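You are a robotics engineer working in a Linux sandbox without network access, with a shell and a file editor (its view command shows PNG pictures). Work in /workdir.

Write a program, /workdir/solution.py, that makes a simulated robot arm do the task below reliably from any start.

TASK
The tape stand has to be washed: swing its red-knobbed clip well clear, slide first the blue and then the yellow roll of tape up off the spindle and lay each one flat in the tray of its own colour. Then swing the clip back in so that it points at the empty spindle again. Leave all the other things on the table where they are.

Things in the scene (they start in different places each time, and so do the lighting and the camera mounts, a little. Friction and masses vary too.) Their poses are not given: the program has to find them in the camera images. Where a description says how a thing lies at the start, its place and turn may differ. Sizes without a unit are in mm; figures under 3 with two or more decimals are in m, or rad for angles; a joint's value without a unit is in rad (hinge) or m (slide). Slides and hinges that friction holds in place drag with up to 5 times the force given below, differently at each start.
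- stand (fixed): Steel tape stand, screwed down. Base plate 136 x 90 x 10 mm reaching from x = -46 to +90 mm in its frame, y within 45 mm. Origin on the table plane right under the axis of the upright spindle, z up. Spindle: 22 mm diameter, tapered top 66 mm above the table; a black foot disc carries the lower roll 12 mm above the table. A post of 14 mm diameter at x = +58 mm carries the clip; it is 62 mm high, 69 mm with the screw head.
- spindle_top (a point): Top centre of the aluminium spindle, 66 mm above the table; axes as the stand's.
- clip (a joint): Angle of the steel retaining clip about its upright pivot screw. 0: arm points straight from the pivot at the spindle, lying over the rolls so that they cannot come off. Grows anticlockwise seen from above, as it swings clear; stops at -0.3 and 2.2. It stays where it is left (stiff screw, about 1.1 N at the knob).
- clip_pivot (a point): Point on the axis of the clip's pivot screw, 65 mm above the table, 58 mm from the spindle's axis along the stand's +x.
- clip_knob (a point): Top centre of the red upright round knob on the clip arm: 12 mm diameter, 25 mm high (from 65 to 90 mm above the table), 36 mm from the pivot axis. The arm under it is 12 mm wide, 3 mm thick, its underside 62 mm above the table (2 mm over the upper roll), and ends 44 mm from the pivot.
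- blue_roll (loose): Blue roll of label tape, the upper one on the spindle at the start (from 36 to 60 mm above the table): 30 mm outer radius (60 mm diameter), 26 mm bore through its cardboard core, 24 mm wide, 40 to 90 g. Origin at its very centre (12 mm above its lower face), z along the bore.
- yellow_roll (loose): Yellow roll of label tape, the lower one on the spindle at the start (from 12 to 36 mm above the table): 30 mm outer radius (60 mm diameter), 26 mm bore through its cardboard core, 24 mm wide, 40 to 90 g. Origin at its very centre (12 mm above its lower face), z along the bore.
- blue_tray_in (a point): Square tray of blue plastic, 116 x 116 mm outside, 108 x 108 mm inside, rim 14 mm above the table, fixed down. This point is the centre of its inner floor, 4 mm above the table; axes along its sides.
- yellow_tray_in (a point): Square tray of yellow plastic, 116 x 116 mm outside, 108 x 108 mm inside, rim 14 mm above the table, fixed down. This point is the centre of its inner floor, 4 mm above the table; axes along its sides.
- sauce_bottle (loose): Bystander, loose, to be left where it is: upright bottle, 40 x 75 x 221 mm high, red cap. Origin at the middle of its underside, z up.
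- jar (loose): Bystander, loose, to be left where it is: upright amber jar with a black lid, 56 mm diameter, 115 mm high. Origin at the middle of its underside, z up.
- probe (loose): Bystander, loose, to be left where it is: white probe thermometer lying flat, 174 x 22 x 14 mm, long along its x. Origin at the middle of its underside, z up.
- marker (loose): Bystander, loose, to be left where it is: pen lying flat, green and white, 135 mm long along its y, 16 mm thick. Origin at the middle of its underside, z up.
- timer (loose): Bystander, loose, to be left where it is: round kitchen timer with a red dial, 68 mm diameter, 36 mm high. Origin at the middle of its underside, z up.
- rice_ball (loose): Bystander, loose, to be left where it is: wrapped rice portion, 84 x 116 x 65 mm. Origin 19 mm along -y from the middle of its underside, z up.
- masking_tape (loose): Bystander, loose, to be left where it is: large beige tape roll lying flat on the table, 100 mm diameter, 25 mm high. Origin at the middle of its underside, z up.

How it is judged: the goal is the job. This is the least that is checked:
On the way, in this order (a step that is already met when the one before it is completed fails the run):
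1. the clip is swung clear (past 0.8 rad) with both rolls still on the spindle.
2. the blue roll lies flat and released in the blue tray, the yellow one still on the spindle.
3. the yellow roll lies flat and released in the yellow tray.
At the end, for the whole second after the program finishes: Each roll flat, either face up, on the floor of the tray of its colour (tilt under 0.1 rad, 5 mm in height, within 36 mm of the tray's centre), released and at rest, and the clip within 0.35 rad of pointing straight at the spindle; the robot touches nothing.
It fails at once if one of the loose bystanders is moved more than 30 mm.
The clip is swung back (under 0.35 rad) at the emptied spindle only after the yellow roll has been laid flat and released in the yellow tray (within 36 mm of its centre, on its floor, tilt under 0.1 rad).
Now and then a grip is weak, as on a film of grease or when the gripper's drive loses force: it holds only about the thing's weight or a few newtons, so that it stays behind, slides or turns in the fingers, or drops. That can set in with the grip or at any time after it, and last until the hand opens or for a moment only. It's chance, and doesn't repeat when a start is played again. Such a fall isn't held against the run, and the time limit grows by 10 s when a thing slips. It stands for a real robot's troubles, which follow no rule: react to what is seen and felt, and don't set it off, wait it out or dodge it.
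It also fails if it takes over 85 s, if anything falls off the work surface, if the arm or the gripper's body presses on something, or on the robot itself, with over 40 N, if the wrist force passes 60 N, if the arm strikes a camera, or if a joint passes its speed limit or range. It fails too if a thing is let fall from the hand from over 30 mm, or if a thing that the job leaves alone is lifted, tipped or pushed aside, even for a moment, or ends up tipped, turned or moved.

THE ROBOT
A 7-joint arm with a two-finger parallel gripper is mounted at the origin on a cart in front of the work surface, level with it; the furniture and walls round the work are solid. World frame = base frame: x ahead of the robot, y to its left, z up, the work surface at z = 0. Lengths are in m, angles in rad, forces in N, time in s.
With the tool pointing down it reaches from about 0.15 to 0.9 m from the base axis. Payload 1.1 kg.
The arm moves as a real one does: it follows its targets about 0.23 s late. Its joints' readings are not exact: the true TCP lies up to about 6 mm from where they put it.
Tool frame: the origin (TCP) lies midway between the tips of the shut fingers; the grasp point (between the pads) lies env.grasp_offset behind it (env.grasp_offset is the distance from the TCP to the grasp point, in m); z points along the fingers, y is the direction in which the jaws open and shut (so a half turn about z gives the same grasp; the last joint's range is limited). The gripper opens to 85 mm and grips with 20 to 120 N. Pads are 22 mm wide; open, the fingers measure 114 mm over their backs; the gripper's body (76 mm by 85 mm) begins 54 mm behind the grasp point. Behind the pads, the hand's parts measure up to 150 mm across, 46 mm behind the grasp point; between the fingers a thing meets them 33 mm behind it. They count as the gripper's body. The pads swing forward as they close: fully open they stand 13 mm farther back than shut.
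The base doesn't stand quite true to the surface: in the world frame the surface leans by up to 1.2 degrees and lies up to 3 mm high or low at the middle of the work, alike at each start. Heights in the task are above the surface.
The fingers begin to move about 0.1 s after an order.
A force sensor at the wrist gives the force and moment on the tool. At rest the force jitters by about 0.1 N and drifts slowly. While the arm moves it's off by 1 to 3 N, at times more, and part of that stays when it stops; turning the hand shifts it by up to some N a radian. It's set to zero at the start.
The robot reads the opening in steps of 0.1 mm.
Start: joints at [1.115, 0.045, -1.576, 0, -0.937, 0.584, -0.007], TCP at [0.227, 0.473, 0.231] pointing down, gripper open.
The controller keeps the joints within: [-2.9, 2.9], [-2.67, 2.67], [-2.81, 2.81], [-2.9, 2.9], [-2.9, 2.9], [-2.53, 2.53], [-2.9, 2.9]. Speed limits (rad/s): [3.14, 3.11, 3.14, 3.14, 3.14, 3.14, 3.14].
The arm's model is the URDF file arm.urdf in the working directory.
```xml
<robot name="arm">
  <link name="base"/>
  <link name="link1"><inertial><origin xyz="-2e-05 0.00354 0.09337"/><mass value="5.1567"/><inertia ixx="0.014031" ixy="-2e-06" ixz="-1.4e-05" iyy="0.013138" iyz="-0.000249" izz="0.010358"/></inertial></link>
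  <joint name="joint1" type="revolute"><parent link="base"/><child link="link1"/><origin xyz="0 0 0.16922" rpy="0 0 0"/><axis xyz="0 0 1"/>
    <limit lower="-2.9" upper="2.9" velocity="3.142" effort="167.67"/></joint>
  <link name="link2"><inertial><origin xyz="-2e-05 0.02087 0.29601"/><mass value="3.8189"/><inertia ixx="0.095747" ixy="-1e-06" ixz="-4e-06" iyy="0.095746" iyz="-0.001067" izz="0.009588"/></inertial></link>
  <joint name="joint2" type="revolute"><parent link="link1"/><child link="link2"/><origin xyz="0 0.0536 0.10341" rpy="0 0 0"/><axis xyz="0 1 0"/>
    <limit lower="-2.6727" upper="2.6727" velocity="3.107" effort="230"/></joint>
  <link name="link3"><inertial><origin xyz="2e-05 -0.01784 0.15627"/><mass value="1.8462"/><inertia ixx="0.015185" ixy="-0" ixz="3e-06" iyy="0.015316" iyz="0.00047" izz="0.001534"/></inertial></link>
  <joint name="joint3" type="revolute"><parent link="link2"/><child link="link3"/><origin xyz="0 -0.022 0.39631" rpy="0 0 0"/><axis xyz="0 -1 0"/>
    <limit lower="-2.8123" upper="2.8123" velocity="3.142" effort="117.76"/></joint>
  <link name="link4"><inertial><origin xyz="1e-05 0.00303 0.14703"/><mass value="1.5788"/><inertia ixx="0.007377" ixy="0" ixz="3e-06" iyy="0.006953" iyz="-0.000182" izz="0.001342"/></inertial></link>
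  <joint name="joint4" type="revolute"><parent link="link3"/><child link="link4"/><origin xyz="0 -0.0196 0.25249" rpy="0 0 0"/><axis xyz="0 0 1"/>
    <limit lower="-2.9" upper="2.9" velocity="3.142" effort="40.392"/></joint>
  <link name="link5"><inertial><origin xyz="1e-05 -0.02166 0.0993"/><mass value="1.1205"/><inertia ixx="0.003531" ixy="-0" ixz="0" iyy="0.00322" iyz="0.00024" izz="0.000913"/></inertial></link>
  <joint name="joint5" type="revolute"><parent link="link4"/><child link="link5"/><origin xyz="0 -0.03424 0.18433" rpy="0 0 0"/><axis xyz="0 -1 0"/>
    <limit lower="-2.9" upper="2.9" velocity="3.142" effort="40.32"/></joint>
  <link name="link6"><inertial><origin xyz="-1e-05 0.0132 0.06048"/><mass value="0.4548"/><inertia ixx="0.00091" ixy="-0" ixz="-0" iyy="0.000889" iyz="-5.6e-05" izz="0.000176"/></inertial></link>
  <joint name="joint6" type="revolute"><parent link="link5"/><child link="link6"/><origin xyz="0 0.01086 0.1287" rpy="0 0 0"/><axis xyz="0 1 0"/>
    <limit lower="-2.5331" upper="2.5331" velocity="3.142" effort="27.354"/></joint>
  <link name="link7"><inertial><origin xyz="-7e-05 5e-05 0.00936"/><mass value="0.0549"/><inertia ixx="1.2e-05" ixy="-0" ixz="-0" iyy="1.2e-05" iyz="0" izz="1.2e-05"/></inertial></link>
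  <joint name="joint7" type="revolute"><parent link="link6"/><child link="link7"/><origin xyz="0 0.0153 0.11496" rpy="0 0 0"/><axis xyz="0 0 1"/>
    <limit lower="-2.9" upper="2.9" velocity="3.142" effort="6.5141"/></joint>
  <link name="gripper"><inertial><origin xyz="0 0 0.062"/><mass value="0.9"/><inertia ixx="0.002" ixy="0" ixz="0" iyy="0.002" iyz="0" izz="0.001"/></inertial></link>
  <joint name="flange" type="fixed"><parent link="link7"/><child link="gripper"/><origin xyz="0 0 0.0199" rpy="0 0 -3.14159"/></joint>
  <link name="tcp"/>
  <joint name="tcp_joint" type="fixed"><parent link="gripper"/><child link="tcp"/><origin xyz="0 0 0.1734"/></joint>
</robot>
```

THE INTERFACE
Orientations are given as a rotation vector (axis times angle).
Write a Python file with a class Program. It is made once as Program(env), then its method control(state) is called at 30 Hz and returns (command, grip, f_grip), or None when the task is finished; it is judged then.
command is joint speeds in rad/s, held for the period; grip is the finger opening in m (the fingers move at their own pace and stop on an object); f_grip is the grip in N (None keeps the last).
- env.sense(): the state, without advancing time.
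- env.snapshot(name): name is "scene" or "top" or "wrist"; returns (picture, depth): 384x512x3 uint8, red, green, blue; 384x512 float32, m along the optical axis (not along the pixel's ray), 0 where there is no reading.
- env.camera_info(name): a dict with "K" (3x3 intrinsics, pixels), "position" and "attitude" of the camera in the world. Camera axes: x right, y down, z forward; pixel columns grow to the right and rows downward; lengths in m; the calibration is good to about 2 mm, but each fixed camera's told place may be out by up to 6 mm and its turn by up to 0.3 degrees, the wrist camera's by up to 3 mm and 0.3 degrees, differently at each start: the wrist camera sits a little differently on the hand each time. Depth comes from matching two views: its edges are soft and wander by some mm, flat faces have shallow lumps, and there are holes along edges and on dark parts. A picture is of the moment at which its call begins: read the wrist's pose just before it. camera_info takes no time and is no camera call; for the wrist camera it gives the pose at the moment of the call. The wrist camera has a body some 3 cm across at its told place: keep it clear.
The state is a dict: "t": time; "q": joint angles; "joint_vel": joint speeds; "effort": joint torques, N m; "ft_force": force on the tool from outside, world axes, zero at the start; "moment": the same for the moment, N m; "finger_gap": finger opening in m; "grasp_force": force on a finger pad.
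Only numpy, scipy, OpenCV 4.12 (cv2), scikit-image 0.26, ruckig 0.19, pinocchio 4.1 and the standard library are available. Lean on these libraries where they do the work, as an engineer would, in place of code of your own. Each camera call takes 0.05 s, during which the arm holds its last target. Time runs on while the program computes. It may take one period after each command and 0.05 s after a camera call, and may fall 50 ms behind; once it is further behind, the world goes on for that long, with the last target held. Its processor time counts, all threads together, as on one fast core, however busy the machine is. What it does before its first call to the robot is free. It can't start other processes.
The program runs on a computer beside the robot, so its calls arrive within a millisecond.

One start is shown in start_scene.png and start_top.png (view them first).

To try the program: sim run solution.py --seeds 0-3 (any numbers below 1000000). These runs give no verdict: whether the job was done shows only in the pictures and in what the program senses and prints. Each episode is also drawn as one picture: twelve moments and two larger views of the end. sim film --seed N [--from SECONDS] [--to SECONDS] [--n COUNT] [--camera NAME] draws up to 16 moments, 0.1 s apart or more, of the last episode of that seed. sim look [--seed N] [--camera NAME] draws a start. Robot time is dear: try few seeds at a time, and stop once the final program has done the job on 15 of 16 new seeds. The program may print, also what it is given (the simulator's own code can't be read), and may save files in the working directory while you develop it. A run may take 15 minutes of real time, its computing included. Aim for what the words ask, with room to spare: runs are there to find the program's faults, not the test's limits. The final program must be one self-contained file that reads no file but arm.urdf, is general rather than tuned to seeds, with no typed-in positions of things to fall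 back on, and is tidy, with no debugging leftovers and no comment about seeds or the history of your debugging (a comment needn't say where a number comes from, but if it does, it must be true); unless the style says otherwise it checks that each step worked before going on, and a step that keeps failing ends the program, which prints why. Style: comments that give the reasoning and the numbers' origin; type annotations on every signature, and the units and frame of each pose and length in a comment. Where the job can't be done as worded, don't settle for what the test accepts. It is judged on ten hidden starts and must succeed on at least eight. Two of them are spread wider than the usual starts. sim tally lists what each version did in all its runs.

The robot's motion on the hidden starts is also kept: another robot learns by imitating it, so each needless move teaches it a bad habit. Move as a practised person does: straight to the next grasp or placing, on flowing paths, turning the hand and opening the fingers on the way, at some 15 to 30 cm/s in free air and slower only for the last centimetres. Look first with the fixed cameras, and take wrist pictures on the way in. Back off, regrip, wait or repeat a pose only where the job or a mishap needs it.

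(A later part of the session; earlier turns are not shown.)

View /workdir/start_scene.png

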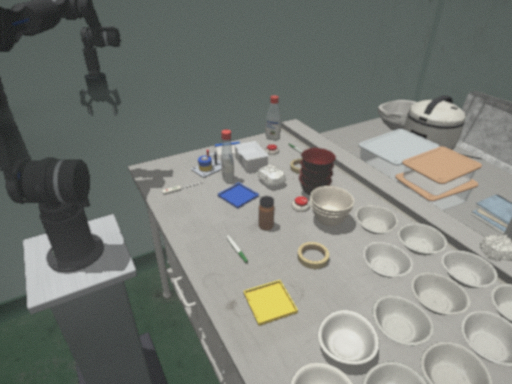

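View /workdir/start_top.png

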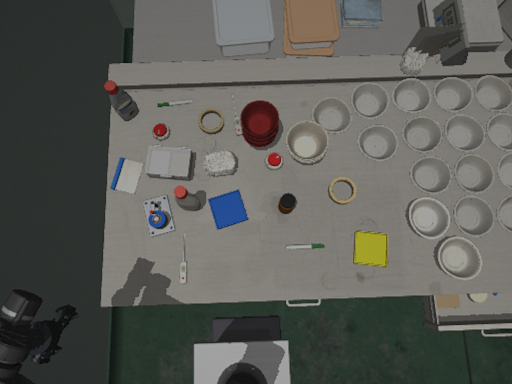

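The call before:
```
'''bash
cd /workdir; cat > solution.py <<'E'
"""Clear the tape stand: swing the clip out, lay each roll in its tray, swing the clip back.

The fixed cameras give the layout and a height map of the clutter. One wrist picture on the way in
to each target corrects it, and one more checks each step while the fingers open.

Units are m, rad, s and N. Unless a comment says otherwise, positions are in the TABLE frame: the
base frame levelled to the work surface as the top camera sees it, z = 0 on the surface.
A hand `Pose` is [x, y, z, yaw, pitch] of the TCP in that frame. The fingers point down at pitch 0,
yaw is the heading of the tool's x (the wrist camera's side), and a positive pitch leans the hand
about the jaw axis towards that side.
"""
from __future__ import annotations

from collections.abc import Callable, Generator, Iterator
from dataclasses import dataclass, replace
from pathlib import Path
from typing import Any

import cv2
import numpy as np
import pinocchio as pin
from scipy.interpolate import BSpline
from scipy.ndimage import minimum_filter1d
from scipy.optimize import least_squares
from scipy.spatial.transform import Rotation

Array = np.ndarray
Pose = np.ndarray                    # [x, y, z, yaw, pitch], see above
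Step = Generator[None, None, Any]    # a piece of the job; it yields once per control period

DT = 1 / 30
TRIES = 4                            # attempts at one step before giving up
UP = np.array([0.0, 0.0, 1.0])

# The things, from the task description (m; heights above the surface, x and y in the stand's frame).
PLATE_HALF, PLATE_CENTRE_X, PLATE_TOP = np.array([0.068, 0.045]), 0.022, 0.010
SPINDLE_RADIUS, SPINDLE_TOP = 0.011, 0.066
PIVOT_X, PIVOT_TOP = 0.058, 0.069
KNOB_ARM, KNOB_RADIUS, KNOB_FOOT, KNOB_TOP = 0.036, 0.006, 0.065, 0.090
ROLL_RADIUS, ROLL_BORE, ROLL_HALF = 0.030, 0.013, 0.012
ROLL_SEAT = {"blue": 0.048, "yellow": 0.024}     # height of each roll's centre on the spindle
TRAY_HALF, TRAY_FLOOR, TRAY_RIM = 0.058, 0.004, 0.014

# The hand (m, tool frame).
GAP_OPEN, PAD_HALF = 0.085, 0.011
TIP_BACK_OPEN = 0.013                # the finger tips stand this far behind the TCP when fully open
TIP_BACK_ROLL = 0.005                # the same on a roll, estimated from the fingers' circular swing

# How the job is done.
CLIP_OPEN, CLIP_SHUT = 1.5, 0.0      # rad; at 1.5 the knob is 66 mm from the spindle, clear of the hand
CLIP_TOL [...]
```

View /workdir/pics/w.png

```text
Stand(origin=array([ 0.4768, -0.4168,  0.    ]), yaw=np.float64(-0.862154118288972), clip=np.float64(-0.11891195224955631)) [array([0.5349, 0.314 ]), array([0.476 , 0.0716])] 0.105 0.011 Stand(origin=array([ 0.4701, -0.4229,  0.    ]), yaw=np.float64(-0.6926381092836865), clip=np.float64(-0.26066385702001327)) [True, True] [ 0.4787 -0.4176  0.046 ]
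Stand(origin=array([0.4183, 0.2233, 0.    ]), yaw=np.float64(1.1093382592181225), clip=np.float64(-0.06739942738770388)) [array([ 0.4208, -0.3668]), array([0.5838, 0.0947])] 0.102 0.008 Stand(origin=array([0.427 , 0.2074, 0.    ]), yaw=np.float64(1.2078710206413925), clip=np.float64(-0.18222356056598343)) [True, True] [0.4214 0.226  0.0455]
Stand(origin=array([ 0.5052, -0.0972,  0.    ]), yaw=np.float64(-0.7057657967664053), clip=np.float64(0.06819699160986659)) [array([0.4266, 0.3801]), array([ 0.4671, -0.3729])] 0.105 0.009 Stand(origin=array([ 0.4917, -0.0989,  0.    ]), yaw=np.float64(-0.4338704444854693), clip=np.float64(-0.31593580061074045)) [True, True] [ 0.5086 -0.1007  0.0471]
Stand(origin=array([0.5243, 0.3388, 0.    ]), yaw=np.float64(0.8228768108053366), clip=np.float64(0.3371669872113263)) [array([ 0.6185, -0.3378]), array([0.4347, 0.0419])] 0.106 0.009 Stand(origin=array([0.5143, 0.3182, 0.    ]), yaw=np.float64(1.073184228325505), clip=np.float64(0.5460739802525567)) [True, True] [0.5287 0.348  0.0424]
Stand(origin=array([ 0.4995, -0.3508,  0.    ]), yaw=np.float64(-0.2262158281391424), clip=np.float64(0.0017693060394301519)) [array([ 0.5858, -0.0311]), array([0.4915, 0.2357])] 0.104 0.011 Stand(origin=array([ 0.496 , -0.3654,  0.    ]), yaw=np.float64(0.12675078102831497), clip=np.float64(-0.19491106204442277)) [True, True] [ 0.5038 -0.3499  0.0475]
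Stand(origin=array([0.516 , 0.0573, 0.    ]), yaw=np.float64(-0.4633868813315213), clip=np.float64(0.25577249485056974)) [array([0.4296, 0.2321]), array([ 0.483 , -0.2848])] 0.09 0.01 Stand(origin=array([0.5102, 0.0562, 0.    ]), yaw=np.float64(-0.33711172087899105), clip=np.float64(-0.3856024306726784)) [True, True] [0.5213 0.0563 0.0444]
Stand(origin=array([ 0.515 , -0.3199,  0.    ]), yaw=np.float64(0.37623437825742534), clip=np.float64(-0.012844981580300896)) [array([ 0.5731, -0.0098]), array([0.5863, 0.3518])] 0.094 0.012 Stand(origin=array([ 0.5096, -0.3259,  0.    ]), yaw=np.float64(0.45138601163837355), clip=np.float64(-0.4116046461246512)) [True, True] [ 0.5169 -0.3253  0.0442]
Stand(origin=array([ 0.484 , -0.3636,  0.    ]), yaw=np.float64(-0.35375970882944946), clip=np.float64(-0.03107994226731048)) [array([0.4162, 0.3193]), array([0.4446, 0.0641])] 0.091 0.01 Stand(origin=array([ 0.4729, -0.3768,  0.    ]), yaw=np.float64(-0.0524281152721942), clip=np.float64(-0.3091660127468927)) [True, True] [ 0.4847 -0.3676  0.0464]
Stand(origin=array([ 0.5319, -0.3718,  0.    ]), yaw=np.float64(0.8511847710296493), clip=np.float64(0.29075947836380633)) [array([0.5647, 0.2485]), array([ 0.4599, -0.1203])] 0.104 0.01 Stand(origin=array([ 0.5205, -0.3779,  0.    ]), yaw=np.float64(0.9442085441135799), clip=np.float64(0.40738025192245164)) [True, True] [ 0.5332 -0.3759  0.0431]
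Stand(origin=array([ 0.5177, -0.0957,  0.    ]), yaw=np.float64(0.827581542773532), clip=np.float64(-0.05978989536224599)) [array([ 0.4848, -0.3436]), array([0.4711, 0.2773])] 0.107 0.011 Stand(origin=array([ 0.5241, -0.104 ,  0.    ]), yaw=np.float64(1.0024581984793748), clip=np.float64(-0.2514803550849187)) [True, True] [ 0.5153 -0.0983  0.0477]
Stand(origin=array([ 0.5032, -0.3538,  0.    ]), yaw=np.float64(-0.4459834604880539), clip=np.float64(0.2812218455432429)) [array([0.5763, 0.2148]), array([ 0.6562, -0.0531])] 0.105 0.012 Stand(origin=array([ 0.5019, -0.3691,  0.    ]), yaw=np.float64(-0.1550940466418365), clip=np.float64(0.011985591052178002)) [True, True] [ 0.5072 -0.3627  0.0463]
Stand(origin=array([ 0.4222, -0.1341,  0.    ]), yaw=np.float64(-0.4654032016176188), clip=np.float64(-0.10704623523110568)) [array([ 0.5048, -0.4619]), array([0.3838, 0.2584])] 0.101 0.01 Stand(origin=array([ 0.4183, -0.1487,  0.    ]), yaw=np.float64(0.11432782334832232), clip=np.float64(-0.1921543703315498)) [True, True] [ 0.4165 -0.1359  0.046 ]
Stand(origin=array([ 0.5613, -0.3256,  0.    ]), yaw=np.float64(-0.31009913528575533), clip=np.float64(0.2699928797104403)) [array([0.3857, 0.3043]), array([0.4678, 0.1109])] 0.081 0.009 Stand(origin=array([ 0.5595, -0.3417,  0.    ]), yaw=np.float64(0.09766300275601754), clip=np.float64(0.09065593803362626)) [True, True] [ 0.5647 -0.3299  0.0474]
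Stand(origin=array([ 0.4022, -0.3604,  0.    ]), yaw=np.float64(-0.2890578535554921), clip=np.float64(0.2703223687756817)) [array([0.575 , 0.2598]), array([0.6607, 0.0264])] 0.102 0.013 Stand(origin=array([ 0.3936, -0.3756,  0.    ]), yaw=np.float64(-0.010545847719061958), clip=np.float64(0.0565872226914772)) [True, True] [ 0.4026 -0.3629  0.0455]
Stand(origin=array([0.4571, 0.3393, 0.    ]), yaw=np.float64(1.0448926971019037), clip=np.float64(0.0533855605442648)) [array([ 0.529 , -0.4525]), array([0.6758, 0.0744])] 0.107 0.011 None [True, True] [0.461  0.3435 0.0473]
Stand(origin=array([0.6188, 0.1189, 0.    ]), yaw=np.float64(-0.297276295220381), clip=np.float64(0.21512070123967986)) [array([ 0.3834, -0.3007]), array([0.4211, 0.2625])] 0.105 0.011 None [True, True] [0.6221 0.1249 0.0437]
```

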